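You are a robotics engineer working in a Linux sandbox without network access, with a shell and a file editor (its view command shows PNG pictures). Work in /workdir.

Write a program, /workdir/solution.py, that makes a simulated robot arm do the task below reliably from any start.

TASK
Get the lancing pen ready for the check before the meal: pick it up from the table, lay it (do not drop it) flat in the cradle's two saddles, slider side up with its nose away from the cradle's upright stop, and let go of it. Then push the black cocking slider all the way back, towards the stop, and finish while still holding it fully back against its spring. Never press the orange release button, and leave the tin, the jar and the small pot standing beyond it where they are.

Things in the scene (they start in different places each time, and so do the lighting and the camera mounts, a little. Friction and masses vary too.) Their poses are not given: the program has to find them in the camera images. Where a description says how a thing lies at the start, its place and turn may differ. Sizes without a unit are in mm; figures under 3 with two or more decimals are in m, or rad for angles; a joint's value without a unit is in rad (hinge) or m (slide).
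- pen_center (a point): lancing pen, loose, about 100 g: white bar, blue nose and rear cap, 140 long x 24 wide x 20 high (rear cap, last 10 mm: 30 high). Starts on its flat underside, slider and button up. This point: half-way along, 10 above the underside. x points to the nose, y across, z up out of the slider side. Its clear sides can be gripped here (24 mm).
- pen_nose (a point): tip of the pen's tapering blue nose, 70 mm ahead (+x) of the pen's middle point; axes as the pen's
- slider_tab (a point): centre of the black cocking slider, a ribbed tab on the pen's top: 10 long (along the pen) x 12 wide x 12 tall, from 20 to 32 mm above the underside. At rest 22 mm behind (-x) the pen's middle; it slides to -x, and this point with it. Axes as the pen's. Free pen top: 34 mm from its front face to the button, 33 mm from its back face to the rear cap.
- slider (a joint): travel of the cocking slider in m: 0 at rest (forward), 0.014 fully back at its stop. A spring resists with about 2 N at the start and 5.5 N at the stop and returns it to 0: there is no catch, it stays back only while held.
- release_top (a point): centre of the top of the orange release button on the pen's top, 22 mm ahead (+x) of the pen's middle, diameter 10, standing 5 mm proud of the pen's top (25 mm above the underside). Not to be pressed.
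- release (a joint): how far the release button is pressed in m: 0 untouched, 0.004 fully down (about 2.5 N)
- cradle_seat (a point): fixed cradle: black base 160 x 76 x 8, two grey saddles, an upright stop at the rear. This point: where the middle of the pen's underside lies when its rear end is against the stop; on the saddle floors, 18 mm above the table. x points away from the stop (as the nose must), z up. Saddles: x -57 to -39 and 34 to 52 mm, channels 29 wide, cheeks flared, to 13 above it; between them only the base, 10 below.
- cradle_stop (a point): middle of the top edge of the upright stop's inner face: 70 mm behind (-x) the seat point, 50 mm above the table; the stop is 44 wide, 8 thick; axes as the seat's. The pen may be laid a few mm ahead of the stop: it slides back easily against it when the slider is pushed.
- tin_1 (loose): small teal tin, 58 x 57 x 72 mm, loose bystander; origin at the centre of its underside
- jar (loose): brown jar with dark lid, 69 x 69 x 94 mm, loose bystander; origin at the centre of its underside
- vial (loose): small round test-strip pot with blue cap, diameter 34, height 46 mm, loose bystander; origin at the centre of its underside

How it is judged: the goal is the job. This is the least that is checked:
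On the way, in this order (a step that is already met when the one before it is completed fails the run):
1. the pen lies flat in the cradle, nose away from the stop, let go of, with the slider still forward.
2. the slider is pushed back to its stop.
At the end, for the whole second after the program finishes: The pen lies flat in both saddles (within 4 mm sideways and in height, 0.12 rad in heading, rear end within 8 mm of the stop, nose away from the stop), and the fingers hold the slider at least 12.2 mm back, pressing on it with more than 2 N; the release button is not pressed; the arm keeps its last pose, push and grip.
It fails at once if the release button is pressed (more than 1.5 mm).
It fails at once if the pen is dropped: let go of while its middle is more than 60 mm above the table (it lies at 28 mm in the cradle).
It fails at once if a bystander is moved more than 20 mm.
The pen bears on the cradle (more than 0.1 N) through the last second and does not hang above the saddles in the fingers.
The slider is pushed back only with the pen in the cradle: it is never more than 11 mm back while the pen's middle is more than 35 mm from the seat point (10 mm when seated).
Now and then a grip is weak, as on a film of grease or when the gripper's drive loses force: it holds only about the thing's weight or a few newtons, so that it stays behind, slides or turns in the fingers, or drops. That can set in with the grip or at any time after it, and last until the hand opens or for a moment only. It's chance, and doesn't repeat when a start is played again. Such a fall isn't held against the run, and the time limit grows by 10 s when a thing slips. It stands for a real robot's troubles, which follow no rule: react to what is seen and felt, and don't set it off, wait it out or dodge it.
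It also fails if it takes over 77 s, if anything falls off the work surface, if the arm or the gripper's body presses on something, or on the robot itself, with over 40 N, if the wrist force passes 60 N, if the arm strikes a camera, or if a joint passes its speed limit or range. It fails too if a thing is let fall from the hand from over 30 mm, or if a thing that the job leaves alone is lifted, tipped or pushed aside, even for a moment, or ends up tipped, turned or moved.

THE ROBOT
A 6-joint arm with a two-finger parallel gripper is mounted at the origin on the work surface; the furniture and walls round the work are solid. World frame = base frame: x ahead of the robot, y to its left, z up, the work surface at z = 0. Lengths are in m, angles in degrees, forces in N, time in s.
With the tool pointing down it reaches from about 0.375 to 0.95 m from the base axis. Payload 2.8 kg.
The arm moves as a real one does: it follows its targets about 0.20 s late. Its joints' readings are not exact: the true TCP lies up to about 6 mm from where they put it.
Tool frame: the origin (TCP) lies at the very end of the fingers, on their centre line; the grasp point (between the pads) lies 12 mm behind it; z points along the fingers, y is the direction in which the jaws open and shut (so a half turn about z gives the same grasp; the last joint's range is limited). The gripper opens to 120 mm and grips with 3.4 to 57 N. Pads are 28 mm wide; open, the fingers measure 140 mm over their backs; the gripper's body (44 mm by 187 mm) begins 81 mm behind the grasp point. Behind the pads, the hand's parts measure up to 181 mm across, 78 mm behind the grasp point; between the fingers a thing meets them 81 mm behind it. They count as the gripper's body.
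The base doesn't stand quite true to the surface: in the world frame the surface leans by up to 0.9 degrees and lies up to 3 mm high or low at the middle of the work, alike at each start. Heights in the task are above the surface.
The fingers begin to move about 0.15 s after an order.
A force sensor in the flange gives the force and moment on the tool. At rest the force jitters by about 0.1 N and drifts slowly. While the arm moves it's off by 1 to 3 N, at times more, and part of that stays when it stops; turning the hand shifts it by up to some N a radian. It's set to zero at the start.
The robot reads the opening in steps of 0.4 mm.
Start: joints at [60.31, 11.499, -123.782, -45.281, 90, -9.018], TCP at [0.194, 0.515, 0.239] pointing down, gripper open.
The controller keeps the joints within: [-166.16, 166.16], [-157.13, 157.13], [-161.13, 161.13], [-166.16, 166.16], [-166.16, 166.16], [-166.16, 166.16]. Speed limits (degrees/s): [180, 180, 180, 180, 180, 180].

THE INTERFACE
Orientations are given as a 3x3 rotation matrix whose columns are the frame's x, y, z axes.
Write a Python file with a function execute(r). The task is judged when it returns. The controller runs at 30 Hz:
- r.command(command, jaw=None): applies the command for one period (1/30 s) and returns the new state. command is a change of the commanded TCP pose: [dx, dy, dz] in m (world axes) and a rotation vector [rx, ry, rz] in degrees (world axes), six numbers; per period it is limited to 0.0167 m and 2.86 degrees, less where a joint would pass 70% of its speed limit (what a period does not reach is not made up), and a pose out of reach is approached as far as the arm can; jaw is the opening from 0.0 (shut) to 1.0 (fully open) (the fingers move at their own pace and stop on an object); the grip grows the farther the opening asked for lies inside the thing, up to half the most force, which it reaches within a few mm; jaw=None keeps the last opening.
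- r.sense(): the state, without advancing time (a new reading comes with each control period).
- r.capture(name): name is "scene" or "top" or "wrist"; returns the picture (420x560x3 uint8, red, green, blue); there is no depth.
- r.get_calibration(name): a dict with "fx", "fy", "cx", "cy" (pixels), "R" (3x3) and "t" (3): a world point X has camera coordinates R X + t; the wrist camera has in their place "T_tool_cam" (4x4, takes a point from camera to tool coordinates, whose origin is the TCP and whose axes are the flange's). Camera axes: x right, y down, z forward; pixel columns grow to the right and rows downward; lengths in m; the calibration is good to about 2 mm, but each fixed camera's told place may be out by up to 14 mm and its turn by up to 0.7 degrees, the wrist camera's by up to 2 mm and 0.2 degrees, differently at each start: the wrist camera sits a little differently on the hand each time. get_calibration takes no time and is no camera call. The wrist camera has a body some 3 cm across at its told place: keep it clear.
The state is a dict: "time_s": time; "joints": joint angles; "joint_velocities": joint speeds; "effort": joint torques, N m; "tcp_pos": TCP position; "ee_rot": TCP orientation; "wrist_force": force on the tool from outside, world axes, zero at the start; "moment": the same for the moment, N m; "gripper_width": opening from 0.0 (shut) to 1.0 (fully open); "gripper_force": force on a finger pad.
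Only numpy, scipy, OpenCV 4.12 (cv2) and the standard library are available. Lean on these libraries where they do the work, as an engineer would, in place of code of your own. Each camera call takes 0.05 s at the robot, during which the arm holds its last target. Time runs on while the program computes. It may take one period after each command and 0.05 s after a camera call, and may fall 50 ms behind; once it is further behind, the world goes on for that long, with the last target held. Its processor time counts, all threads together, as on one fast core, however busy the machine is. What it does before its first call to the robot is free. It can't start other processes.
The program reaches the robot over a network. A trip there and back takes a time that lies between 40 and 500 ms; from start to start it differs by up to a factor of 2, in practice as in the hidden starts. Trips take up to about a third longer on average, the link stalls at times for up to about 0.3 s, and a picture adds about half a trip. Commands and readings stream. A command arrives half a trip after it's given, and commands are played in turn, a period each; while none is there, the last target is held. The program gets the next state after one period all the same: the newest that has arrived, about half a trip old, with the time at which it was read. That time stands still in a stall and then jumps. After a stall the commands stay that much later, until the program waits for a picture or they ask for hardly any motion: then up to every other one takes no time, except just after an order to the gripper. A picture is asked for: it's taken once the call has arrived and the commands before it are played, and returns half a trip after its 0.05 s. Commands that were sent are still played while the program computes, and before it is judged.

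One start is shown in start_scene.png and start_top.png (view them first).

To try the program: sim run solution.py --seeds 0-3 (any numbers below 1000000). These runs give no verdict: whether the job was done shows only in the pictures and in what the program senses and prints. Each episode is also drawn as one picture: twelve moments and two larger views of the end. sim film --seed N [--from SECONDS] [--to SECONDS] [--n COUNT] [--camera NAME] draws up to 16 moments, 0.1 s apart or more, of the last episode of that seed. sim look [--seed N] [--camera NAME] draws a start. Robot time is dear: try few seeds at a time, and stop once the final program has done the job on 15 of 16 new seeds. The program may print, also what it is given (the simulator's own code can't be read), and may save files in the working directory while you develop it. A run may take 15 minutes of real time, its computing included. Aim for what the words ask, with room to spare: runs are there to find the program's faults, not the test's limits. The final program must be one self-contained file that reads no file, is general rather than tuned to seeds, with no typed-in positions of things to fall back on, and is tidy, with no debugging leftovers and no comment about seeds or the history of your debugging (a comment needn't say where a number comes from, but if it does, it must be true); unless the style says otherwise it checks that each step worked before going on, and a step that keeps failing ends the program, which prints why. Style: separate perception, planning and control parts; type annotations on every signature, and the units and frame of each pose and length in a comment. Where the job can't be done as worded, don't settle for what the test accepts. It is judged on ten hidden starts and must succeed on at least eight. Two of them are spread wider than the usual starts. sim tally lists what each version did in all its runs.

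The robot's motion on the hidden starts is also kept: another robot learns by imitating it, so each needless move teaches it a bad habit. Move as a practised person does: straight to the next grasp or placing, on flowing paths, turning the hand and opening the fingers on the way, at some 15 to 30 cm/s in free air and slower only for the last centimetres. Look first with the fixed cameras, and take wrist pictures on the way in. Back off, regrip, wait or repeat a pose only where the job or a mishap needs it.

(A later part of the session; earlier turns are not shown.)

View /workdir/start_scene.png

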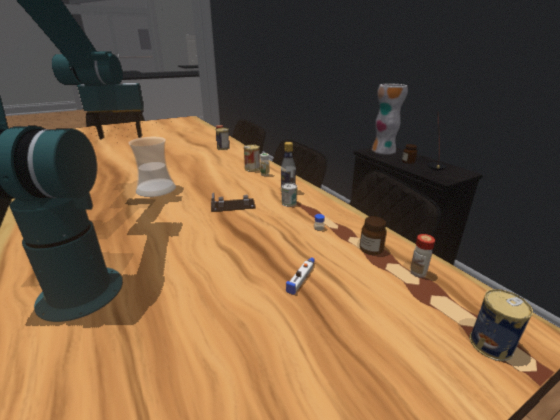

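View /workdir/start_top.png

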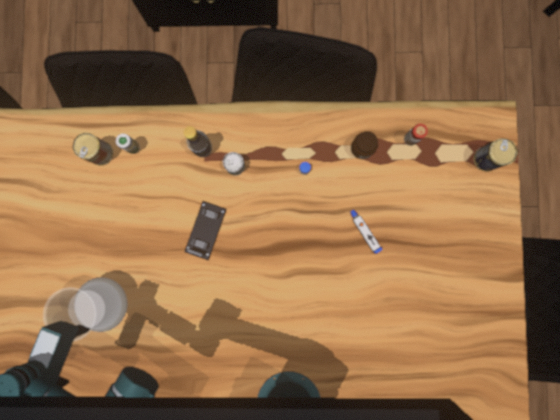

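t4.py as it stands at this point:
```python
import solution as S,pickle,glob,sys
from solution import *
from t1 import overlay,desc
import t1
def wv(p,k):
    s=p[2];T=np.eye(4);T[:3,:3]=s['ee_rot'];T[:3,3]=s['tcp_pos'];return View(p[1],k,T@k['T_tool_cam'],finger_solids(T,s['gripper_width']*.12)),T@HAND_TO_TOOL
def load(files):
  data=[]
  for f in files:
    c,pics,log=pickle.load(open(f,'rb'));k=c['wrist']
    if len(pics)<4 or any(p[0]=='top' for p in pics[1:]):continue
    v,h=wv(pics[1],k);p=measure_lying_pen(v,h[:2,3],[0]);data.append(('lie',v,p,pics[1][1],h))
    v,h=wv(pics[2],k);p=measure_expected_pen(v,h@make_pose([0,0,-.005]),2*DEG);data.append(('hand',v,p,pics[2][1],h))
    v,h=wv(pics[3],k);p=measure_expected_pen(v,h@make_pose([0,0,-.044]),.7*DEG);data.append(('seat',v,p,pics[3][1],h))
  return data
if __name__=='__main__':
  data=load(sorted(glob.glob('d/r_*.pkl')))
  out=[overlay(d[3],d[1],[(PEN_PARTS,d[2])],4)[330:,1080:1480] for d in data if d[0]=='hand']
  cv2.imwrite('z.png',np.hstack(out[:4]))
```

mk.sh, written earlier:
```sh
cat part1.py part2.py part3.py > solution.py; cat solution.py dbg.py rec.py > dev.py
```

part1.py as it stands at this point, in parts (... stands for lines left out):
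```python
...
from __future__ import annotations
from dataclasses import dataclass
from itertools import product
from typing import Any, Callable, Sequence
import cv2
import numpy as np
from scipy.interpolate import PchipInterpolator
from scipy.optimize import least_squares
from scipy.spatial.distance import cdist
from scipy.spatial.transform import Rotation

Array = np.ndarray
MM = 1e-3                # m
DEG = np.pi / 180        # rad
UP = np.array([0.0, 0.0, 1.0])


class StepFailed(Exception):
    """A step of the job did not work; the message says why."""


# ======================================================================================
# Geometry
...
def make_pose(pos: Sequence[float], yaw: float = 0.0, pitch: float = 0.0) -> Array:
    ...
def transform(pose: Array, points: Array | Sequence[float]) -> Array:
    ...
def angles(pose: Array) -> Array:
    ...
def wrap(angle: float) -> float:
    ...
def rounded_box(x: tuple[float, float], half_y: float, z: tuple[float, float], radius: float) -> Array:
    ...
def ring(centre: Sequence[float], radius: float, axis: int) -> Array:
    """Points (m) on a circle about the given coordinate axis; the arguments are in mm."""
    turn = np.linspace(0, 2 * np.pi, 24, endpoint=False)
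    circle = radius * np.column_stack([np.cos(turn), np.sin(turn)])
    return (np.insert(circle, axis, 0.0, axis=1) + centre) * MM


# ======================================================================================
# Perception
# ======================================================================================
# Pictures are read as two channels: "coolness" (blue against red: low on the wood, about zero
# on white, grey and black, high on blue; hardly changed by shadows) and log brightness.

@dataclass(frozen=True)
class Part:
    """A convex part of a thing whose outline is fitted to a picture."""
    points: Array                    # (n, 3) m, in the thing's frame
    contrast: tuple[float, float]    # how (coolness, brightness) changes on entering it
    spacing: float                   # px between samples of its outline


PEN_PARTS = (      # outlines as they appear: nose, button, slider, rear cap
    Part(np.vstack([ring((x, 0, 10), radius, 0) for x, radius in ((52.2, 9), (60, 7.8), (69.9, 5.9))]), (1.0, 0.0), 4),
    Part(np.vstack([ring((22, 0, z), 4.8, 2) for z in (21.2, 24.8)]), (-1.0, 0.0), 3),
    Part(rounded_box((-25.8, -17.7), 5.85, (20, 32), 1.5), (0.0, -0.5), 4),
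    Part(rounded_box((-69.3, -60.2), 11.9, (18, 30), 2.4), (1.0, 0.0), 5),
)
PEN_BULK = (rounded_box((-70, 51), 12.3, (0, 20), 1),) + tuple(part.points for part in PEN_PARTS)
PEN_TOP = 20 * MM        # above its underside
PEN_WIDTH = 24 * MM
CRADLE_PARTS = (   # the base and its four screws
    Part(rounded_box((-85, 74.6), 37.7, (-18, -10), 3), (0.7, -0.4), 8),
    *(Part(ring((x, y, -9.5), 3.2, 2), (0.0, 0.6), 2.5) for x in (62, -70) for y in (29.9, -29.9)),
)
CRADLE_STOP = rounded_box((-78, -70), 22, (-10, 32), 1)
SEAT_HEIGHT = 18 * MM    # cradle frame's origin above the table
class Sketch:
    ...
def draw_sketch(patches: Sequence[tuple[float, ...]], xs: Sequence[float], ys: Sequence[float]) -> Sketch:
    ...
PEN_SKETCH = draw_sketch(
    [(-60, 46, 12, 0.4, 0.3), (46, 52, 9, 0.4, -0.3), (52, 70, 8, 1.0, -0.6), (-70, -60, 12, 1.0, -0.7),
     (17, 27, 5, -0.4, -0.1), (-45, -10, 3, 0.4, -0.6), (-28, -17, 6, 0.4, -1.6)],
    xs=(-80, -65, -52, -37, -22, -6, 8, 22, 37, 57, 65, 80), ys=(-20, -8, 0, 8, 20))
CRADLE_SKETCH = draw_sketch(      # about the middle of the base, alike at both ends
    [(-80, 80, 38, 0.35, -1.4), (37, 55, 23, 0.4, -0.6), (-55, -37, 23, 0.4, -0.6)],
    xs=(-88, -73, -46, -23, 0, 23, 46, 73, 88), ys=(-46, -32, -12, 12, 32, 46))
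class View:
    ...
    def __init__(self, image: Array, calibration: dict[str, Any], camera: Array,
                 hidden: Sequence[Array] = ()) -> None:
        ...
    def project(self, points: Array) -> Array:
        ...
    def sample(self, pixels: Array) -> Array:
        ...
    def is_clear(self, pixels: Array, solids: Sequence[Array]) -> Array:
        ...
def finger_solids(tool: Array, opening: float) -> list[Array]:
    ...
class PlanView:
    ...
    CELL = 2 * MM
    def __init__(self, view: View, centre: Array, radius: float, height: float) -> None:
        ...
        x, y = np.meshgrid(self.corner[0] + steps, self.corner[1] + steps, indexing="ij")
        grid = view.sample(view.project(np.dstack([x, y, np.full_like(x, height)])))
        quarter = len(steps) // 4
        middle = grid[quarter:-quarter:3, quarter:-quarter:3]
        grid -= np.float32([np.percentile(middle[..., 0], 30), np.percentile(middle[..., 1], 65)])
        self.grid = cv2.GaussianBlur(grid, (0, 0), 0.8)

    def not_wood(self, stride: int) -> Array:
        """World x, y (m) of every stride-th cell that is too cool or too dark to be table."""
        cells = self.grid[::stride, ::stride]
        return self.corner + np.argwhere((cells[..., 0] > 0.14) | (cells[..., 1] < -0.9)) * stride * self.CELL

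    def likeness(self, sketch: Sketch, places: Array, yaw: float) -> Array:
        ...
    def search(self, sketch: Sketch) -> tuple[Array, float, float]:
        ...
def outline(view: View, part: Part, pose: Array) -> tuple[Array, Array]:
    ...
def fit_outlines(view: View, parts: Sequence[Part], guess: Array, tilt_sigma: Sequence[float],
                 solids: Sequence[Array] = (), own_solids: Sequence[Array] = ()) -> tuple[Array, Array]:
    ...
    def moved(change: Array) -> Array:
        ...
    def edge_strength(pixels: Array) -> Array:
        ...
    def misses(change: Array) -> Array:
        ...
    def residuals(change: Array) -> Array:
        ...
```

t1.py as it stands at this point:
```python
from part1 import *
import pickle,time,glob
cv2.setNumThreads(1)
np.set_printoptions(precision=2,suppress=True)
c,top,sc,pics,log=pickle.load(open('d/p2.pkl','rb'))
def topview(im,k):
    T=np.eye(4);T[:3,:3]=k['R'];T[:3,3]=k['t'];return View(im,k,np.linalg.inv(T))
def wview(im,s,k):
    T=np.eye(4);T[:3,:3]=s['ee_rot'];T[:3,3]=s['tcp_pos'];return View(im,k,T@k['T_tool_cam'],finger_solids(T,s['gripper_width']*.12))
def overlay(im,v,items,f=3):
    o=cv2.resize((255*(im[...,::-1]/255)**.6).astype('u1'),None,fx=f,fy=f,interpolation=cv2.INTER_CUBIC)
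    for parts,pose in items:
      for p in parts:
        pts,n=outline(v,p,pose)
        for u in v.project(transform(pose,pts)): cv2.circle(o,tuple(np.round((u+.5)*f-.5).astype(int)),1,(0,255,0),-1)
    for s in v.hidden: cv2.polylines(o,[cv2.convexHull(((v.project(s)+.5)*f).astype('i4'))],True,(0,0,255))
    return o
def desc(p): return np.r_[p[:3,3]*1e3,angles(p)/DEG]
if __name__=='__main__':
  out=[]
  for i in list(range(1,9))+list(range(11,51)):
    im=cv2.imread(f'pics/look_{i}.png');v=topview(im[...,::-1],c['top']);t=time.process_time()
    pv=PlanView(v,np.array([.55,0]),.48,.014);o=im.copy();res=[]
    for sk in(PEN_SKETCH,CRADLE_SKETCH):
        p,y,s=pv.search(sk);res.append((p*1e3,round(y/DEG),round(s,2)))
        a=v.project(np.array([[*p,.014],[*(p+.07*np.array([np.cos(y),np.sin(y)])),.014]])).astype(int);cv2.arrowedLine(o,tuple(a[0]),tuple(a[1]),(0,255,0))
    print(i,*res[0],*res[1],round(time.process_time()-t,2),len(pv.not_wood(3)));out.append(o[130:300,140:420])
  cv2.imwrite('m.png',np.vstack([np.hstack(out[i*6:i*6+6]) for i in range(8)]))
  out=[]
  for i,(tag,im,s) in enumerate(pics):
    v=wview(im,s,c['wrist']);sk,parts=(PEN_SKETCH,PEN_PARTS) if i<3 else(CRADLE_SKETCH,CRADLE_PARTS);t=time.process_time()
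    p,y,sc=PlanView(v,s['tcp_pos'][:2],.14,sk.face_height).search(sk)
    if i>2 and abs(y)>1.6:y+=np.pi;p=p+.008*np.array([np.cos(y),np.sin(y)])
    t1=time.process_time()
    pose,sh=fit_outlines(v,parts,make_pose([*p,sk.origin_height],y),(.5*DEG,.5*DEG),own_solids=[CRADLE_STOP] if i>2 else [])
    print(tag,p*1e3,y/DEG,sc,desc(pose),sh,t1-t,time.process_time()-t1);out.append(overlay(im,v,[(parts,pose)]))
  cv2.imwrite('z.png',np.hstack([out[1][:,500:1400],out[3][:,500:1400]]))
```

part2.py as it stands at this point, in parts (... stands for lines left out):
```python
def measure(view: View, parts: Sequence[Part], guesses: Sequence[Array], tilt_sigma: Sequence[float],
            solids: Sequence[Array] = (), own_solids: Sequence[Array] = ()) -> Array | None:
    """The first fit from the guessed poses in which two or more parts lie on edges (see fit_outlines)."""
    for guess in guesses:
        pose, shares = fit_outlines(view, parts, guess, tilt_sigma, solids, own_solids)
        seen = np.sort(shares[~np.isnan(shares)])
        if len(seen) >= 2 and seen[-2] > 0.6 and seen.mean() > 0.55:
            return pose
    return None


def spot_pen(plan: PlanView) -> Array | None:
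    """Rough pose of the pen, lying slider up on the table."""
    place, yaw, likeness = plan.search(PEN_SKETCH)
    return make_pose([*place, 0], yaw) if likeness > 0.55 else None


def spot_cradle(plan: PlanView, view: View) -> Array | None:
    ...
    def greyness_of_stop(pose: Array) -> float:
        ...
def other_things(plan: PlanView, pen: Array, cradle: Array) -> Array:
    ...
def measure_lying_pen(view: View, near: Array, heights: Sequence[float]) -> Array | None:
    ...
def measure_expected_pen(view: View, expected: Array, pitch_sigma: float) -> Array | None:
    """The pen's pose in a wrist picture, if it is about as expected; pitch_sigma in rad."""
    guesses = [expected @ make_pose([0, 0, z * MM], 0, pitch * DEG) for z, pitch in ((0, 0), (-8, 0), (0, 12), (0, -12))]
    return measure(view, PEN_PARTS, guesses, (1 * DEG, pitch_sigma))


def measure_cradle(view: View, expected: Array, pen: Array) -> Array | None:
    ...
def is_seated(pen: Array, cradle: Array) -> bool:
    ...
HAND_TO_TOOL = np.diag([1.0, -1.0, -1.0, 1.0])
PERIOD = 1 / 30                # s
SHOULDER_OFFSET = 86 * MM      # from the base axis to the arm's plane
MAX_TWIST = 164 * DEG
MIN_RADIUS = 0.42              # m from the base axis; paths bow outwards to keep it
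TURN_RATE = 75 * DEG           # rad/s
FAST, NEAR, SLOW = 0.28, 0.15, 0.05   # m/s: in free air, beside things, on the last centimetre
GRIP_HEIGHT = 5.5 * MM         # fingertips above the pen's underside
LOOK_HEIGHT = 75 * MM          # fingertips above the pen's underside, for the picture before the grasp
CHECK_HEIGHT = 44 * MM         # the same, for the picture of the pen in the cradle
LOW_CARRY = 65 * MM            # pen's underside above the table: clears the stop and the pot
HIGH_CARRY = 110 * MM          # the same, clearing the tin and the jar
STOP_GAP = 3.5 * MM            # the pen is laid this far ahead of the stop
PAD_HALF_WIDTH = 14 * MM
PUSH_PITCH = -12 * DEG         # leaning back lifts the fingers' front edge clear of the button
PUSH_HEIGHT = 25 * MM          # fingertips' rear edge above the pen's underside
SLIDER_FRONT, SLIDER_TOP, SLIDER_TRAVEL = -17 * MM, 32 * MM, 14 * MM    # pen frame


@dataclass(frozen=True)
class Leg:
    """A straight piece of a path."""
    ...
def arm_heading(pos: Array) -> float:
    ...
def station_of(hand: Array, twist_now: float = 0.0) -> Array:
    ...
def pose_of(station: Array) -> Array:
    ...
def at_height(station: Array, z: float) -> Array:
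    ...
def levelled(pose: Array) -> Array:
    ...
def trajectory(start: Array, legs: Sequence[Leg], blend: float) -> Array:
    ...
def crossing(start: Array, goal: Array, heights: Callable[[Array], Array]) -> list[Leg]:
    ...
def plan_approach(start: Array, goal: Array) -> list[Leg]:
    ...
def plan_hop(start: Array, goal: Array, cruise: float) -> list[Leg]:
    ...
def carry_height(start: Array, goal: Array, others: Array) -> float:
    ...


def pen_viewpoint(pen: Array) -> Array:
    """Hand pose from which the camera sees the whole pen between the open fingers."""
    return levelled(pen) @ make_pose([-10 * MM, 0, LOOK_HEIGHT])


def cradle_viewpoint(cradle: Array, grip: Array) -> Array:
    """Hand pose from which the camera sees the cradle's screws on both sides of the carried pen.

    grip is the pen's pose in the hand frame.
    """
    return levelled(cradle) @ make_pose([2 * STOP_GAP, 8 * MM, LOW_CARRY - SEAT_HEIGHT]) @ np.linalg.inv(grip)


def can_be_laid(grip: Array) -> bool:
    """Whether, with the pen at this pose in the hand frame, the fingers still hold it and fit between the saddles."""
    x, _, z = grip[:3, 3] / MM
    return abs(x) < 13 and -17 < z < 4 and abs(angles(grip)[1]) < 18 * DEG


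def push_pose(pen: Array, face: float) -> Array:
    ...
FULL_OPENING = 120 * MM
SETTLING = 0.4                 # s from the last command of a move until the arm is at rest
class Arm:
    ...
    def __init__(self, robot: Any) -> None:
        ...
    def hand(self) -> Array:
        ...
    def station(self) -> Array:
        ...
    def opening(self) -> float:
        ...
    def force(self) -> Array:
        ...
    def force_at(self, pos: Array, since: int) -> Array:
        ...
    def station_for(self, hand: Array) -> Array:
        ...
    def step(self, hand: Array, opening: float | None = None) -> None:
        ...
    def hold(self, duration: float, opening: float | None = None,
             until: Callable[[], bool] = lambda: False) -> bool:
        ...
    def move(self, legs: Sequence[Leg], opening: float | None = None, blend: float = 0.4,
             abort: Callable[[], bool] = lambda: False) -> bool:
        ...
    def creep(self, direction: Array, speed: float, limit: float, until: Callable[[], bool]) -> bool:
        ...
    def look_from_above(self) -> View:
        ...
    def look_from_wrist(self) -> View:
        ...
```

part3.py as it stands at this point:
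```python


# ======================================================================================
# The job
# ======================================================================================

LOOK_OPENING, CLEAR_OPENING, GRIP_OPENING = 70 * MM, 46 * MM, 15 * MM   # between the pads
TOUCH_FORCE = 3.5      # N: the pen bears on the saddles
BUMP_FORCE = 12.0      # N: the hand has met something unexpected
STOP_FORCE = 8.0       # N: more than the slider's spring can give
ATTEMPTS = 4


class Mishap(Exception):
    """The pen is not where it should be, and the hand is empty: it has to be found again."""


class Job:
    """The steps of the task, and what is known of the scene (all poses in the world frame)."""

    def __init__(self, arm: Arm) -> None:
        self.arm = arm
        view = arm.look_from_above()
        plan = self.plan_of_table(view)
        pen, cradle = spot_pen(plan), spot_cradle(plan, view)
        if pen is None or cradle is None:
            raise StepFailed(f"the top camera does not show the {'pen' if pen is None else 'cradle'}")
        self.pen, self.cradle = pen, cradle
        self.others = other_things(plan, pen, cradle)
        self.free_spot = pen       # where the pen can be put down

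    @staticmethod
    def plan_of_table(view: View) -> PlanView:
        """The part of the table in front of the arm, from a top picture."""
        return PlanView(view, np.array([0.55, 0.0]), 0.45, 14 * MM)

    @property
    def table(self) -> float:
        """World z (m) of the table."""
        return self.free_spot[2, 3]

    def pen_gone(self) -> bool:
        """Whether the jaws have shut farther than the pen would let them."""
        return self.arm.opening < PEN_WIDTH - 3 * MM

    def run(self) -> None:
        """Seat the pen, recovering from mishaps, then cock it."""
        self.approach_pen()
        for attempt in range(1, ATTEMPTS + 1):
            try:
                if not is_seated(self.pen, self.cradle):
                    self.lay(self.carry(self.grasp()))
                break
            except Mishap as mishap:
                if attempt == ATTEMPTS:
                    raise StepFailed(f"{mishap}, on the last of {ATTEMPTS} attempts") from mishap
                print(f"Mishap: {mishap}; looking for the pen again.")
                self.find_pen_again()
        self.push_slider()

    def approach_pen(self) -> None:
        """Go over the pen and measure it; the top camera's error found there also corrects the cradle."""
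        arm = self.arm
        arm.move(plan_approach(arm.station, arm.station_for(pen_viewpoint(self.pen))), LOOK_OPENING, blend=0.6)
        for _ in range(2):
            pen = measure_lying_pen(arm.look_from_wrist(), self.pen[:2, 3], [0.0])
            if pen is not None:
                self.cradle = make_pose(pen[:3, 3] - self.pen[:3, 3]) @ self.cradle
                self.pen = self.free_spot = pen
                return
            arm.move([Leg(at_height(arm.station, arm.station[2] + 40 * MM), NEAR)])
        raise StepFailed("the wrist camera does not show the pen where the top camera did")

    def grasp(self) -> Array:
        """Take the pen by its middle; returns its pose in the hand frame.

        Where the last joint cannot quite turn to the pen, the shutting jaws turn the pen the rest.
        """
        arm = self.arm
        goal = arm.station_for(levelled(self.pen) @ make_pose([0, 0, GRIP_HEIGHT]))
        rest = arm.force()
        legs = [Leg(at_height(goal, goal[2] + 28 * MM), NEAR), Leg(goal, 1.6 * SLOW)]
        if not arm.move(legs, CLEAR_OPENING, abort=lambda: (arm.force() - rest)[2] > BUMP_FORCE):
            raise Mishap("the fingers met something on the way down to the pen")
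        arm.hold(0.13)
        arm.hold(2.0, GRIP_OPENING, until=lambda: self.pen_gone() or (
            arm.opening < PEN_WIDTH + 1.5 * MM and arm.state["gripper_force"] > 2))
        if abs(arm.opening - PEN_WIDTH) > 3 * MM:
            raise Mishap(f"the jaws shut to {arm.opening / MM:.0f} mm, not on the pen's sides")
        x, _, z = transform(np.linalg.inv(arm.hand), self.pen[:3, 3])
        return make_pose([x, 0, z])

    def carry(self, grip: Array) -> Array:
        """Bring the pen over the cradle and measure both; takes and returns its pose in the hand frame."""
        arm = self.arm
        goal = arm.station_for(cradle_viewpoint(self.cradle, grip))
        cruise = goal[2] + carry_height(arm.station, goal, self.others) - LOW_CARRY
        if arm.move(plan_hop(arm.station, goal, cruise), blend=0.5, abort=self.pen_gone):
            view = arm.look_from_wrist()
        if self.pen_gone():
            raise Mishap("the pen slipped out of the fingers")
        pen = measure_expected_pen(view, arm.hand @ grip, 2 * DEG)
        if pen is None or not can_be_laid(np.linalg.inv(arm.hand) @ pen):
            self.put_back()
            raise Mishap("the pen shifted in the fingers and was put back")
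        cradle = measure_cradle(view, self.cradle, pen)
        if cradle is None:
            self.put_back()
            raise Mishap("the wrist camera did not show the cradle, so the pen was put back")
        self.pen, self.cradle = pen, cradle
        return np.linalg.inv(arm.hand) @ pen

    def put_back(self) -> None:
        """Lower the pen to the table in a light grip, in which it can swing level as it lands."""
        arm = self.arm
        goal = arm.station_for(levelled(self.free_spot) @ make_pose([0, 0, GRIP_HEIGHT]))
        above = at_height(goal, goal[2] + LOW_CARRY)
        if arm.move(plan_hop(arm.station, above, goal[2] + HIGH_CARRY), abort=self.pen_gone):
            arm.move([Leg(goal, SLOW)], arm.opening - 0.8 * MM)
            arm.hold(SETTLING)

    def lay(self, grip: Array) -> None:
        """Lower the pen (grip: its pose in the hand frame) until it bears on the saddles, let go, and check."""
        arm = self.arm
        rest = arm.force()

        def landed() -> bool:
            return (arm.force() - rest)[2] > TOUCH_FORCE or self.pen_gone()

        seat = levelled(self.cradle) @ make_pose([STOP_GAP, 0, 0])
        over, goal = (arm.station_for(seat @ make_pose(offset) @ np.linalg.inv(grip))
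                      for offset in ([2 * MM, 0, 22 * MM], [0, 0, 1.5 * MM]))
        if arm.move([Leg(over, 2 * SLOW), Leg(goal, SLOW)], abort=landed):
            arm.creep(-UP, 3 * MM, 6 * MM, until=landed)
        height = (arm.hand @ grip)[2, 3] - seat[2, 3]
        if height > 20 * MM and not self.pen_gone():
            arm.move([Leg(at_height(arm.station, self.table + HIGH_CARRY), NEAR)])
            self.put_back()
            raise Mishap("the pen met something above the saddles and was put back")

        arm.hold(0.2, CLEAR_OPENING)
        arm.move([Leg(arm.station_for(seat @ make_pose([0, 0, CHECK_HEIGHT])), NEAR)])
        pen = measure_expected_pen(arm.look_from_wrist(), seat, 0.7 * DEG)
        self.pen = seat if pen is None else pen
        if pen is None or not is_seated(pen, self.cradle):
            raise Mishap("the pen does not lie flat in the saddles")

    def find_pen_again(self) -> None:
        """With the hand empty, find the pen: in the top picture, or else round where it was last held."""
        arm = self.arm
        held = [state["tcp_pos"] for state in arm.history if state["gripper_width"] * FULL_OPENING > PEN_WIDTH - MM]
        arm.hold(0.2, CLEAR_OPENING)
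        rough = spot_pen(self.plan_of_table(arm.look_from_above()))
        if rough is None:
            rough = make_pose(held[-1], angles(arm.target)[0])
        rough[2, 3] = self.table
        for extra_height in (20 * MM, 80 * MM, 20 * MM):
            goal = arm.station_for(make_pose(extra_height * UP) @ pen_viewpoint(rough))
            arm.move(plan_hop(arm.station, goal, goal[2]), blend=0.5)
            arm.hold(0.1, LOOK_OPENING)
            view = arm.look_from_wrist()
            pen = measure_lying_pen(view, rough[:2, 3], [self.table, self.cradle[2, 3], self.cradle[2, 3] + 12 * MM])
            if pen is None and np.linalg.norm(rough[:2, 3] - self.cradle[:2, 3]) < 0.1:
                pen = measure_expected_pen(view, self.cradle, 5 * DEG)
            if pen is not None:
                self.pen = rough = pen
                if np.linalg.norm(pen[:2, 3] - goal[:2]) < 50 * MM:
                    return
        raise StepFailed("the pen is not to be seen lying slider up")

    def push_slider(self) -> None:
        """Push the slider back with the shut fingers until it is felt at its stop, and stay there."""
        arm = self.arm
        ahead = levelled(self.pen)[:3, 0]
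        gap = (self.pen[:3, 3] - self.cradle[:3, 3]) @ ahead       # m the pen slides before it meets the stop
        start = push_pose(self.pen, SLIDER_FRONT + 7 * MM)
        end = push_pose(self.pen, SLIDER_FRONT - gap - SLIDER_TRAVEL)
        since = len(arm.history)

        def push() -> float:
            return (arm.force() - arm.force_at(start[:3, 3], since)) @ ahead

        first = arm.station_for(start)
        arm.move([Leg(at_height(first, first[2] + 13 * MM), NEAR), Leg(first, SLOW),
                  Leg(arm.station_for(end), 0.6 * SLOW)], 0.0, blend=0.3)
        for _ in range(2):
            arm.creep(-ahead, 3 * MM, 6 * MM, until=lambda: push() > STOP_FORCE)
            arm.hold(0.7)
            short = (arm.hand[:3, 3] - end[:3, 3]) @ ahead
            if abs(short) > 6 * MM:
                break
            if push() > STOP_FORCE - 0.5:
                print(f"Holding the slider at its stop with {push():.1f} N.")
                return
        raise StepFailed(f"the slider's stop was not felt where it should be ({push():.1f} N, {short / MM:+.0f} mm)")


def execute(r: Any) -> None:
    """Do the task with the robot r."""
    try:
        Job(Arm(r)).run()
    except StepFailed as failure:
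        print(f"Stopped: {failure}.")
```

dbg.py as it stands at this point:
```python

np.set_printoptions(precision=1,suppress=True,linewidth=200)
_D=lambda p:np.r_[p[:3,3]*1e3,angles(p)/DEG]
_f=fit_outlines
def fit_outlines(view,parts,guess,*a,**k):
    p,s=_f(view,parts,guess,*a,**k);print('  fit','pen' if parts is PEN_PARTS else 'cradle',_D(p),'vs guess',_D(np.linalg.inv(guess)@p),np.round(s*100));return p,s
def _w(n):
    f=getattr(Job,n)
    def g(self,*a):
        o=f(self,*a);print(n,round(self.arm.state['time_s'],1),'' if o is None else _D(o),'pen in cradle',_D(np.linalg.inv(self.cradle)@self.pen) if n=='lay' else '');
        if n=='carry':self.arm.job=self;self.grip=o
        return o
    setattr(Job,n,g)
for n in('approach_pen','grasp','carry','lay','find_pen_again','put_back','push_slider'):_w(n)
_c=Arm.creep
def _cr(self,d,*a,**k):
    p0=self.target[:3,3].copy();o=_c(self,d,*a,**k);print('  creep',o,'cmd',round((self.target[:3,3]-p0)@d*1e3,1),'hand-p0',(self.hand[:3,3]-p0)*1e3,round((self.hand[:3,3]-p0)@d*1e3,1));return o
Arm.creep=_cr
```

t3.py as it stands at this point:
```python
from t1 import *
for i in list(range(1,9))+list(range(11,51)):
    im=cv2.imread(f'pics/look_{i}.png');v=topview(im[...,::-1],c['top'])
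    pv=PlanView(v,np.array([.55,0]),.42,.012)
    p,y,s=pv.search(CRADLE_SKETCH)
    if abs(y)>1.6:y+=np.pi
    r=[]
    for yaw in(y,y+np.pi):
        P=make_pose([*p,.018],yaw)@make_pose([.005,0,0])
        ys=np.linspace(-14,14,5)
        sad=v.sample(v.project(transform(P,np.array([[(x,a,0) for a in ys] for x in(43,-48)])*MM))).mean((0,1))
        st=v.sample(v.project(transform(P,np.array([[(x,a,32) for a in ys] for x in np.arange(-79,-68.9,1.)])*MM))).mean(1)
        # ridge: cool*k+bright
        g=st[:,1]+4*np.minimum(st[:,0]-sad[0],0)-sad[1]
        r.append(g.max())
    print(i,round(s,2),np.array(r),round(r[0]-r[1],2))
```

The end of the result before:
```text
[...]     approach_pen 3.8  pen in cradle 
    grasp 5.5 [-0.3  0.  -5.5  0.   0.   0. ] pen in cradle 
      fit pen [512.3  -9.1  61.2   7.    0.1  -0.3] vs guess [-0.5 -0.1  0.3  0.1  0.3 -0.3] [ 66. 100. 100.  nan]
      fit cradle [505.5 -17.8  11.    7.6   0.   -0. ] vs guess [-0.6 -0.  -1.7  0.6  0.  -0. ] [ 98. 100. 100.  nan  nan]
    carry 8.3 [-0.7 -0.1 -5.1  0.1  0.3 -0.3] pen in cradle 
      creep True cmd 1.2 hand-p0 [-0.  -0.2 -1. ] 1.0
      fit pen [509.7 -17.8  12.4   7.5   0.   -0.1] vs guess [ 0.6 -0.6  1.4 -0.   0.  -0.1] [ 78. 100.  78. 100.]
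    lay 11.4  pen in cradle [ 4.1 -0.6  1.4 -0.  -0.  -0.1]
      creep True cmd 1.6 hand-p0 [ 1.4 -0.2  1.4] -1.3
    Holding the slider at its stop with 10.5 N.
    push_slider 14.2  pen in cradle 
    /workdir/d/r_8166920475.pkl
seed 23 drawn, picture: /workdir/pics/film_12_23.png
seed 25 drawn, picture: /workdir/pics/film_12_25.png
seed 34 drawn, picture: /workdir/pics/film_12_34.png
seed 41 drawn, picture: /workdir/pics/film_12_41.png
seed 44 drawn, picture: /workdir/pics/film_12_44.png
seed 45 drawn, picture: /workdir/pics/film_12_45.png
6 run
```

```bash
cd /workdir; python3 -c "
import pickle,cv2,numpy as np
c,pics,log=pickle.load(open('d/r_8160640118.pkl','rb'))
print([ (p[0],round(p[2]['time_s'],2),p[3]) for p in pics])
np.set_printoptions(precision=1,suppress=True)
for cmd,j,s in log[pics[1][3]+30:pics[2][3]]:print(round(s['time_s'],2),j,s['tcp_pos']*1e3,s['wrist_force'],round(s['gripper_width']*120,1),round(s['gripper_force'],1),s['joints'][5].round(1))
"; python3 -c "
from t4 import *
data=load(sorted(glob.glob('d/r_*.pkl'))[-5:])
out=[overlay(d[3],d[1],[(PEN_PARTS,d[2])],6)[520:1100,1650:2150] for d in data if d[0]=='hand']
cv2.imwrite('z.png',np.hstack(out[:4]))"; sim film --seed 25 --from 6 --to 10 --n 8
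```

View /workdir/z.png

```text
[('top', 0.17, 0), ('wrist', 4.82, 122), ('top', 7.73, 201), ('wrist', 9.43, 239), ('wrist', 15.18, 404), ('wrist', 18.62, 500)]
5.9 0.38333333333333336 [501.1 123.3  15.9] [-0.7  0.7  1.5] 46.0 0.0 164.1
5.93 0.38333333333333336 [501.  123.2  13.2] [-0.4  0.7  1. ] 46.0 0.0 164.0
5.97 0.38333333333333336 [501.  123.4  10.8] [0.1 1.2 1.3] 46.0 0.0 164.0
6.0 0.38333333333333336 [501.  123.4   8.7] [-0.7  0.9  1.4] 46.0 0.0 164.0
6.03 None [501.  123.4   6.9] [-0.5  0.8  1.2] 46.0 0.0 164.0
6.07 None [501.  123.4   5.4] [-0.6  1.   0.6] 46.0 0.0 164.0
6.1 None [501.  123.4   4.1] [-0.8  0.6  0.7] 46.0 0.0 164.0
6.13 None [501.  123.4   3.2] [0.  0.8 0.7] 46.0 0.0 164.0
6.17 0.125 [501.1 123.4   2.6] [0.  0.7 1.7] 46.0 0.0 164.0
6.2 0.125 [501.2 123.4   2.1] [0.  0.9 1.6] 46.0 0.0 164.0
6.23 0.125 [501.3 123.4   1.9] [0.1 0.6 1.8] 46.0 0.0 164.0
6.27 0.125 [501.3 123.5   1.7] [-0.1  0.5  2. ] 46.0 0.0 164.0
6.3 0.125 [501.4 123.5   1.6] [0.  0.4 2.3] 46.0 0.0 164.0
6.33 0.125 [501.4 123.5   1.5] [-0.4  0.7  2.1] 46.0 0.0 164.0
6.37 0.125 [501.4 123.5   1.4] [0.1 0.5 2.2] 46.0 0.0 164.0
6.4 0.125 [501.5 123.5   1.4] [-0.3  0.5  2.2] 46.0 0.0 164.0
6.43 0.125 [501.4 123.5   1.3] [-0.1  0.1  2.1] 44.1 0.0 164.0
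6.47 0.125 [501.4 123.5   1.3] [-0.6  0.5  1.9] 38.1 0.0 164.0
6.5 0.125 [501.4 123.7   1.2] [-0.6  1.4  1.8] 30.3 0.0 164.0
6.53 0.125 [501.4 123.4   1.2] [-0.1 -1.   1.5] 23.9 29.4 163.9
6.57 None [501.4 123.5   1.2] [ 0.2 -0.1  1.3] 23.9 28.5 164.0
6.6 None [501.4 123.5   1.2] [ 0.  -0.2  1.6] 23.9 28.5 164.0
6.63 None [501.4 123.5   1.2] [-0.2 -0.   2. ] 23.9 28.5 164.0
6.67 None [501.4 123.5   1.2] [-0.3  0.1  2.3] 23.9 28.5 164.0
6.7 None [501.4 123.5   1.2] [-0.3 -0.1  2.6] 23.9 28.5 164.0
6.73 None [501.4 123.6   1.1] [ 0.1 -0.1  2.4] 23.9 12.0 164.0
6.77 None [501.4 123.5   1.1] [-0.1  0.3  1.7] 23.9 5.1 164.0
6.8 None [501.3 123.5   1. ] [0.2 0.6 1.7] 23.9 4.1 164.0
6.83 None [501.3 123.5   1.1] [0.1 0.6 1.9] 23.9 3.8 164.0
6.87 None [501.3 123.5   1. ] [0.  0.5 1.6] 23.9 3.8 164.0
6.9 None [501.3 123.5   1. ] [0.1 0.6 1.7] 23.9 3.8 164.0
6.93 None [501.3 123.5   1. ] [0.  0.4 1.9] 23.9 3.8 164.0
6.97 None [501.3 123.5   1.1] [0.2 0.5 1.4] 23.9 3.8 164.0
7.0 None [501.3 123.5   1.4] [-0.3  0.8  0.5] 23.9 3.8 164.0
7.03 None [501.5 123.5   2.7] [-0.9 -0.3 -0. ] 23.9 3.8 164.0
7.07 None [502.6 123.7   5. ] [-0.2  0.3 -0.2] 23.9 3.8 164.0
7.1 None [503.6 123.7   8. ] [-0.2  0.3  0. ] 23.9 3.8 164.0
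7.13 None [504.  123.6  11.4] [ 0.2  1.  -0.1] 23.9 3.8 164.0
7.17 None [503.9 123.6  15. ] [ 0.5  0.4 -0.2] 23.9 3.7 164.0
7.2 None [503.8 123.8  18.9] [0.6 0.3 1.3] 19.8 0.0 164.0
7.23 None [503.9 123.7  23.2] [0.6 0.4 1.4] 17.2 0.0 164.0
7.27 None [504.1 123.6  27.6] [-0.2  0.4  1.1] 16.1 0.0 163.9
7.3 None [504.2 123.7  32.2] [0.3 0.8 1. ] 15.7 0.0 163.8
7.33 0.38333333333333336 [504.3 123.5  36.8] [-0.2  1.7  0.4] 15.3 0.0 163.7
7.37 0.38333333333333336 [504.4 123.1  41.3] [-0.8  0.6  0.9] 15.3 0.0 163.4
7.4 0.38333333333333336 [504.4 122.4  45.6] [-0.3  0.3  0.2] 15.0 0.0 162.9
7.43 0.38333333333333336 [504.3 121.6  49.7] [-0.9  1.1  1.1] 15.0 0.0 162.4
7.47 0.38333333333333336 [504.2 120.7  53.3] [-0.9  0.7  2.1] 15.0 0.0 161.8
7.5 0.38333333333333336 [504.1 119.7  56.3] [0.3 1.1 0.8] 15.0 0.0 161.2
picture: /workdir/pics/part_0_25.png
```

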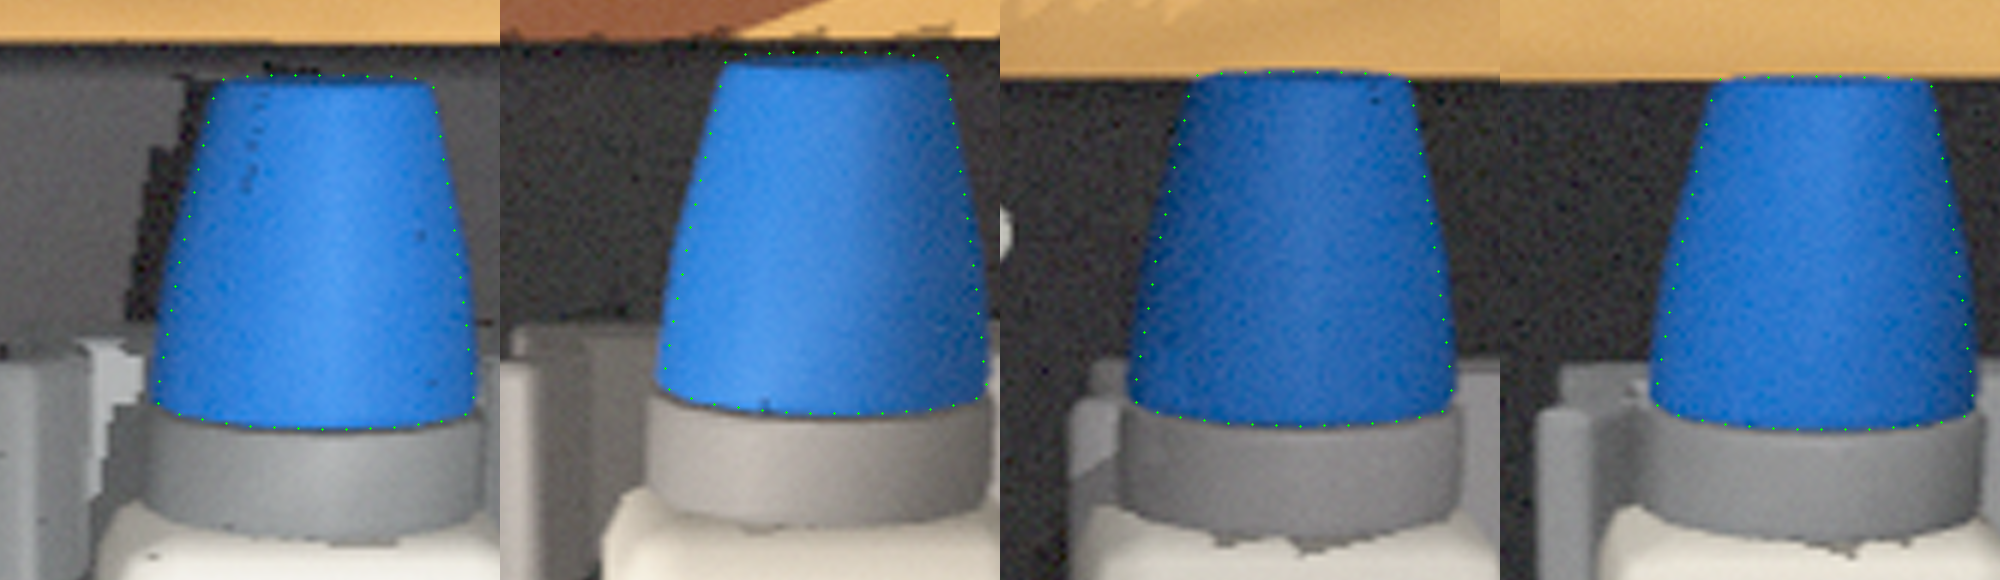

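```bash
cd /workdir; python3 - <<'E'
s=open('part1.py').read()
s=s.replace("""    Part(np.vstack([ring((x, 0, 10), radius, 0) for x, radius in ((52.2, 9), (60, 7.8), (69.9, 5.9))]), (1.0, 0.0), 4),""","""    Part(np.vstack([ring((x, 0, 10), r, 0) for x, r in ((52.2, 9.4), (60, 8.35), (69.9, 6.15))]), (1.0, 0.0), 4),""")
s=s.replace('''        """World x, y (m) of every stride-th cell that is too cool or too dark to be table."""
        cells = self.grid[::stride, ::stride]
        return self.corner + np.argwhere((cells[..., 0] > 0.14) | (cells[..., 1] < -0.9)) * stride * self.CELL
''','''        """World x, y (m) of the cells in the arm's reach that are too cool or too dark to be table."""
        cells = self.grid[::3, ::3]
        places = self.corner + np.argwhere((cells[..., 0] > 0.14) | (cells[..., 1] < -0.9)) * 3 * self.CELL
        radii = np.hypot(*places.T)
        return places[(radii > REACH[0]) & (radii < REACH[1])]
''').replace("not_wood(self, stride: int)","not_wood(self)").replace("not_wood(3)","not_wood()")
s=s.replace("UP = np.array([0.0, 0.0, 1.0])\n","UP = np.array([0.0, 0.0, 1.0])\nREACH = (0.33, 0.9)      # m from the base axis: where things are looked for\n")
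open('part1.py','w').write(s)
s=open('part2.py').read()
s=s.replace("not_wood(3)","not_wood()").replace("PUSH_HEIGHT = 25","PUSH_HEIGHT = 24")
s=s.replace("def cradle_viewpoint(",'''def grasp_pose(pen: Array, cradle: Array) -> Array:
    """Hand pose for taking the pen by its middle; a little higher if a finger would land on the cradle's base."""
    hand = levelled(pen) @ make_pose([0, 0, GRIP_HEIGHT])
    corners = transform(np.linalg.inv(cradle) @ hand, np.array(list(product((-16, 16), (-36, 36), (0,)))) * MM)
    if (abs(corners[:, :2]) < (85 * MM, 40 * MM)).all(1).any():
        hand[2, 3] = max(hand[2, 3], cradle[2, 3] - 7 * MM)
    return hand


def cradle_viewpoint(''').replace("2 * STOP_GAP, 8 * MM,","2 * STOP_GAP, 7 * MM,")
open('part2.py','w').write(s)
s=open('part3.py').read()
s=s.replace("0.0]), 0.45, 14","0.0]), 0.52, 14").replace("BUMP_FORCE = 12.0 ","BUMP_FORCE = 8.0  ")
s=s.replace("self.lay(self.carry(self.grasp()))","self.transfer_pen()")
s=s.replace("goal = arm.station_for(levelled(self.pen) @ make_pose([0, 0, GRIP_HEIGHT]))","goal = arm.station_for(grasp_pose(self.pen, self.cradle))")
s=s.replace("    def grasp(self)",'''    def transfer_pen(self) -> None:
        """Take the pen from where it lies and leave it in the saddles."""
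        grip = self.grasp()
        for _ in range(2):
            grip = self.carry(grip)
            if self.lower(grip):
                self.let_go()
                return
        self.put_back()
        raise Mishap("the pen kept meeting something above the saddles and was put back")

    def grasp(self)''')
s=s.replace("""        if arm.move(plan_hop(arm.station, goal, cruise), blend=0.5, abort=self.pen_gone):
            view = arm.look_from_wrist()
        if self.pen_gone():
            raise Mishap("the pen slipped out of the fingers")
""","""        arrived = arm.move(plan_hop(arm.station, goal, cruise), blend=0.5, abort=self.pen_gone)
        view = arm.look_from_wrist() if arrived else None
        if view is None or self.pen_gone():
            raise Mishap("the pen slipped out of the fingers")
""")
a=s.index("    def lay(self");b=s.index("    def push_slider")
s=s[:a]+'''    def lower(self, grip: Array) -> bool:
        """Lower the pen (grip: its pose in the hand frame) until it bears on the saddles.

        Returns False if it is stopped too high to be let go.
        """
        arm = self.arm
        rest = arm.force()
        seat = seat_pose(self.cradle)

        def is_low() -> bool:
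            return (arm.hand @ grip)[2, 3] - seat[2, 3] < 5 * MM

        def landed() -> bool:
            return (arm.force() - rest)[2] > (TOUCH_FORCE if is_low() else BUMP_FORCE) or self.pen_gone()

        over, goal = (arm.station_for(seat @ make_pose(offset) @ np.linalg.inv(grip))
                      for offset in ([2 * MM, 0, 22 * MM], [0, 0, 1.5 * MM]))
        if arm.move([Leg(over, 2 * SLOW), Leg(goal, SLOW)], abort=landed):
            arm.creep(-UP, 3 * MM, 6 * MM, until=landed)
        return is_low() or self.pen_gone()

    def let_go(self) -> None:
        """Open the fingers, lift them just clear, and see that the pen lies in the saddles."""
        arm = self.arm
        seat = seat_pose(self.cradle)
        arm.hold(0.2, CLEAR_OPENING)
        arm.move([Leg(arm.station_for(seat @ make_pose([0, 0, CHECK_HEIGHT])), NEAR)])
        pen = measure_expected_pen(arm.look_from_wrist(), seat, 0.7 * DEG)
        if pen is None or not is_seated(pen, self.cradle):
            raise Mishap("the pen does not lie flat in the saddles")
        self.pen = pen

    def find_pen_again(self) -> None:
        """With the hand empty, find the pen: where the top camera shows it, or round where it left the hand."""
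        arm = self.arm
        lost_at = next(state["tcp_pos"] for state in reversed(arm.history)
                       if state["gripper_width"] * FULL_OPENING > PEN_WIDTH - MM)
        arm.hold(0.2, CLEAR_OPENING)
        spots = [spot_pen(self.plan_of_table(arm.look_from_above())), make_pose(lost_at, angles(arm.target)[0])]
        for spot, extra_height in product([spot for spot in spots if spot is not None], (20 * MM, 80 * MM)):
            pen = self.look_round(spot, extra_height)
            if pen is not None and np.linalg.norm(pen[:2, 3] - spot[:2, 3]) > 50 * MM:
                pen = self.look_round(pen, 20 * MM)
            if pen is not None:
                self.pen = pen
                return
        raise StepFailed("the pen is not to be seen lying slider up")

    def look_round(self, spot: Array, extra_height: float) -> Array | None:
        """The pen's pose on the table or the cradle, seen from extra_height (m) above the spot's viewpoint."""
        arm = self.arm
        goal = at_height(arm.station_for(pen_viewpoint(spot)), self.table + LOOK_HEIGHT + extra_height)
        arm.move(plan_hop(arm.station, goal, max(goal[2], arm.station[2])), blend=0.5)
        arm.hold(0.1, LOOK_OPENING)
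        view = arm.look_from_wrist()
        seat = seat_pose(self.cradle)
        pen = measure_lying_pen(view, spot[:2, 3], [self.table, seat[2, 3], seat[2, 3] + 12 * MM])
        return measure_expected_pen(view, seat, 5 * DEG) if pen is None else pen

'''+s[b:]
open('part3.py','w').write(s)
s=open('part2.py').read()
s=s.replace("def can_be_laid(",'''def seat_pose(cradle: Array) -> Array:
    """The pose in which the pen is to be laid down."""
    return levelled(cradle) @ make_pose([STOP_GAP, 0, 0])


def can_be_laid(''')
open('part2.py','w').write(s)
s=open('dbg.py').read()
s=s.replace("'lay'","'let_go'").replace("'find_pen_again'","'lower','find_pen_again'").replace("'' if o is None else _D(o),'pen in cradle',","_D(o) if isinstance(o,np.ndarray) else o,")
s+='''
_ps=Job.push_slider
def _p(self):
    n=len(self.arm.history);_ps(self);arm=self.arm
    f=arm.force()-arm.history[n+25]['wrist_force'];h=arm.hand
    v=arm.look_from_wrist();p,s=_f(v,PEN_PARTS[:2],self.cradle,(.01,.03));c,s2=_f(v,CRADLE_PARTS,self.cradle,(.007,.007),[transform(p,x) for x in PEN_BULK],[CRADLE_STOP])
    print('END pen in cradle',_D(np.linalg.inv(c)@p),s,'corner in pen',transform(np.linalg.inv(p)@h,[-.014,0,0])*1e3,'F',f@c[:3,:3])
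Job.push_slider=_p
'''
open('dbg.py','w').write(s)
E
sh mk.sh; cat > t7.py <<'E'
from t4 import *
import time
rng=np.random.default_rng(0)
data=load(sorted(glob.glob('d/r_*.pkl')))
for d in data:
  if d[0]!='hand':continue
  v,P=d[1],d[2];print(desc(np.linalg.inv(d[4])@P),fit_outlines(v,PEN_PARTS,P,(DEG,2*DEG))[1]);r=[]
  for x,z,pt in [(6,0,0),(-12,0,0),(0,12,0),(5,8,5),(0,0,5),(0,0,-8),(0,5,15),(-5,6,-15),(0,0,25)]:
    p=measure_expected_pen(v,P@make_pose([x*MM,0,z*MM],0,pt*DEG),2*DEG)
    r.append('None' if p is None else str(desc(np.linalg.inv(P)@p)[[0,2,4]].round(0)))
  print('   ',*r)
  C=measure_cradle(v,levelled(P)@make_pose([-.007,-.008,-.048]),P);r=[]
  for k in range(10):
    c=measure_cradle(v,C@make_pose(rng.uniform(-1,1,3)*[.014,.014,.009],rng.uniform(-4,4)*DEG),P)
    r.append('None' if c is None else str(abs(desc(np.linalg.inv(C)@c))[:4].max().round(1)))
  print('   ',*r)
c=pickle.load(open('d/p2.pkl','rb'))[0]
R=[]
for i in list(range(1,9))+list(range(11,51)):
    v=t1.topview(cv2.imread(f'pics/look_{i}.png')[...,::-1],c['top']);t=time.process_time();pl=Job.plan_of_table(v);p=spot_pen(pl);cr=spot_cradle(pl,v);t=time.process_time()-t
    R.append((pl.search(PEN_SKETCH)[2],pl.search(CRADLE_SKETCH)[2],angles(cr)[0]/DEG,t,carry_height(p[:3,3],cr[:3,3],other_things(pl,p,cr))))
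R=np.array(R);print(R.min(0),R.max(0),(R[:,4]>.1).sum())
E
OMP_NUM_THREADS=1 python3 t7.py
```

```text
[-1.25  1.27 -1.57  0.11  0.28  0.23] [ 1.  1.  1. nan]
    [-0. -0.  0.] [-0. -0.  0.] [-0. -0. -0.] [-0.  0.  0.] [-0. -0.  0.] [ 2. -8. -9.] [-1. 17. 15.] [-0. -0.  0.] [-0. -0.  0.]
    0.1 0.1 0.1 0.1 0.1 0.1 0.1 0.1 0.1 0.1
[ 0.12 -0.75 -4.28  0.18 -0.37 -0.96] [ 1.  1.  1. nan]
    [-0. -0.  0.] [-0. -0.  0.] [-0. -0.  0.] [-0. -0.  0.] [-0. -0.  0.] [ 2. -3. -5.] [-1. 17. 15.] [-0. -0.  0.] [-0. -0.  0.]
    0.0 0.0 0.0 0.0 0.0 0.0 0.0 0.0 0.0 0.0
[ 0.52 -0.96 -4.06 -0.13 -0.32 -0.1 ] [0.96 1.   1.    nan]
    [-0. -0.  0.] [0. 0. 0.] [ 0. -0. -0.] [-0.  0.  0.] [-0.  0.  0.] [ 1. -4. -4.] [-1. 17. 15.] [ 0. -0. -1.] [-0. -0.  0.]
    0.1 0.1 0.1 0.1 0.1 0.1 0.1 0.1 0.1 0.1
[-0.19 -0.69 -4.86  0.13 -0.35 -0.63] [1.   1.   0.91  nan]
    [-0. -0.  0.] [-0. -0.  0.] [-0.  0.  0.] [-0.  0.  0.] [-0.  0.  0.] [ 1. -4. -4.] [-1. 17. 15.] [ 0. -0. -0.] [-0.  0.  0.]
    0.0 0.0 0.0 0.0 0.0 0.0 0.0 0.0 0.0 0.0
[ 1.31  0.57 -4.07  0.19 -0.69 -0.46] [ 1.  1.  1. nan]
    [ 0.  0. -0.] [ 0. -0. -0.] [ 0. -0. -0.] [0. 0. 0.] [-0. -0.  0.] [ 1. -4. -4.] [-1. 17. 15.] [-0. -0. -0.] [-0. -0.  0.]
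    0.0 0.0 0.0 0.0 0.0 0.0 0.0 0.0 0.0 0.0
[-0.69 -0.03 -6.09  0.05 -0.02  0.07] [1.   1.   0.97  nan]
    [-0. -0.  0.] [-0. -0.  0.] [-0. -0.  0.] [-0. -0.  0.] [-0. -0.  0.] [ 1. -4. -4.] [-0. -0.  0.] [-0. -0.  0.] [-0. -0.  0.]
    0.0 0.0 0.0 0.0 0.0 0.0 0.0 0.0 0.0 0.0
[ 0.72 -0.21 -4.84 -0.04 -0.79 -0.  ] [ 1.  1.  1. nan]
    [ 0. -0. -0.] [ 0. -0. -0.] [ 0.  0. -0.] [ 0. -0. -0.] [ 0.  0. -0.] [ 0.  0. -0.] [-1. 18. 16.] [ 0.  0. -0.] [-1. -1.  2.]
    0.1 0.1 0.1 0.1 0.1 0.1 0.1 0.1 0.1 0.1
[-0.48  1.14 -5.18  0.15  0.23 -0.07] [ 1.  1.  1. nan]
    [-0. -0.  0.] [-0. -0.  0.] [-0. -0.  0.] [-0.  0.  0.] [-0. -0.  0.] [ 1. -3. -5.] [-0.  0.  0.] [-0. -0.  0.] [ 0.  0. -0.]
    0.0 0.0 0.0 0.0 0.0 0.0 0.0 0.0 0.0 0.0
[-0.74  0.07 -5.09  0.05  0.36  0.03] [ 1.  1.  1. nan]
    [-0. -0.  0.] [-0.  0.  0.] [0. 0. 0.] [-0.  0.  0.] [-0.  0.  0.] [ 2. -3. -5.] [-0. -0.  0.] [-0. -0.  0.] [-1. -1.  2.]
    0.0 0.0 0.0 0.0 0.0 0.0 0.0 0.0 0.0 0.0
[  0.68   0.83 -38.5    0.15   0.07] [ 0.86  0.94 40.    0.34  0.11] 6
```

```bash
cd /workdir; python3 - <<'E'
s=open('part2.py').read()
a=s.index('    """The first fit from');b=s.index("def spot_pen")
s=s[:a]+'''    """The best fit from the guessed poses in which two or more parts lie on edges (see fit_outlines)."""
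    best, best_share = None, 0.6
    for guess in guesses:
        pose, shares = fit_outlines(view, parts, guess, tilt_sigma, solids, own_solids)
        seen = np.sort(shares[~np.isnan(shares)])
        if len(seen) >= 2 and seen[-2] > 0.6 and seen.mean() > best_share:
            best, best_share = pose, seen.mean()
        if best_share > good_enough:
            break
    return best


'''+s[b:]
s=s.replace("""            solids: Sequence[Array] = (), own_solids: Sequence[Array] = ()) -> Array | None:
    \"\"\"The best fit from the guessed poses in which two or more parts lie on edges (see fit_outlines).\"\"\"""","""            solids: Sequence[Array] = (), own_solids: Sequence[Array] = (), good_enough: float = 0.85) -> Array | None:
    \"\"\"The best fit (see fit_outlines) from the guessed poses in which two or more parts lie on edges.

    The remaining guesses are skipped once the share good_enough of the outlines lies on edges.
    \"\"\"""")
s=s.replace("""    guesses = [expected @ make_pose([0, 0, z * MM], 0, pitch * DEG) for z, pitch in ((0, 0), (-8, 0), (0, 12), (0, -12))]
    return measure(view, PEN_PARTS, guesses, (1 * DEG, pitch_sigma))""","""    guesses = [expected @ make_pose([0, 0, z * MM], 0, pitch * DEG)
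               for z, pitch in product((0, -8), (0, 7, -7, 15, -15))]
    return measure(view, PEN_PARTS, guesses, (1 * DEG, pitch_sigma), good_enough=0.92)""")
open('part2.py','w').write(s)
s=open('part3.py').read()
s=s.replace("arm.hand @ grip, 2 * DEG","arm.hand @ grip, 4 * DEG")
open('part3.py','w').write(s)
s=open('t7.py').read()
s=s.replace("2*DEG","4*DEG")[:s.index("  C=measure")]
open('t8.py','w').write(s)
E
sh mk.sh; OMP_NUM_THREADS=1 python3 t8.py
```

```text
[-1.25  1.27 -1.57  0.11  0.28  0.23] [ 1.  1.  1. nan]
    [-0. -0.  0.] [-0. -0.  0.] [ 0.  0. -0.] [-0.  0.  0.] [-0.  0.  0.] [-0.  0.  0.] [-0.  0.  0.] [-0. -0. -0.] [-0. -0.  0.]
[ 0.12 -0.75 -4.28  0.18 -0.37 -0.96] [ 1.  1.  1. nan]
    [-0. -0.  0.] [-0. -0.  0.] [-0. -0.  0.] [-0. -0.  0.] [-0. -0.  0.] [-0. -0.  0.] [-0. -0.  0.] [-0. -0. -0.] [-0. -0.  0.]
[ 0.52 -0.96 -4.06 -0.13 -0.32 -0.1 ] [0.96 1.   1.    nan]
    [-0. -0.  0.] [-0. -0.  0.] [-0.  0.  0.] [-0.  0.  0.] [-0. -0.  0.] [ 0.  0. -0.] [-0.  0.  0.] [ 0. -0. -1.] [-0.  0.  0.]
[-0.19 -0.69 -4.86  0.13 -0.35 -0.63] [1.   1.   0.91  nan]
    [-0. -0.  0.] [-0. -0.  0.] [-0.  0.  0.] [-0.  0.  0.] [-0.  0.  0.] [-0. -0. -0.] [-0.  0.  0.] [ 0.  0. -0.] [0. 0. 0.]
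[ 1.31  0.57 -4.07  0.19 -0.69 -0.46] [ 1.  1.  1. nan]
    [ 0.  0. -0.] [ 0. -0. -0.] [ 0. -0. -0.] [0. 0. 0.] [ 0. -0.  0.] [ 0. -0. -0.] [ 0.  0. -0.] [ 0.  0. -0.] [ 0. -0. -0.]
[-0.69 -0.03 -6.09  0.05 -0.02  0.07] [1.   1.   0.97  nan]
    [-0. -0.  0.] [-0. -0.  0.] [-0. -0.  0.] [-0. -0.  0.] [-0. -0.  0.] [-0. -0.  0.] [-0. -0.  0.] [-0. -0. -0.] [-0. -0.  0.]
[ 0.72 -0.21 -4.84 -0.04 -0.79 -0.  ] [ 1.  1.  1. nan]
    [ 0. -0. -0.] [ 0. -0. -0.] [ 0.  0. -0.] [ 0. -0. -0.] [ 0.  0. -0.] [ 0.  0. -0.] [ 0. -0. -0.] [ 0.  0. -0.] [ 0. -0. -0.]
[-0.48  1.14 -5.18  0.15  0.23 -0.07] [ 1.  1.  1. nan]
    [-0.  0.  0.] [-0. -0.  0.] [-0. -0.  0.] [-0.  0.  0.] [-0. -0.  0.] [-0. -0.  0.] [-0. -0.  0.] [-0. -0.  0.] [-0. -0.  0.]
[-0.74  0.07 -5.09  0.05  0.36  0.03] [ 1.  1.  1. nan]
    [-0. -0.  0.] [-0.  0.  0.] [ 0. -0.  0.] [-0.  0.  0.] [-0. -0.  0.] [0. 0. 0.] [0. 0. 0.] [-0. -0.  0.] [ 0. -0.  0.]
```

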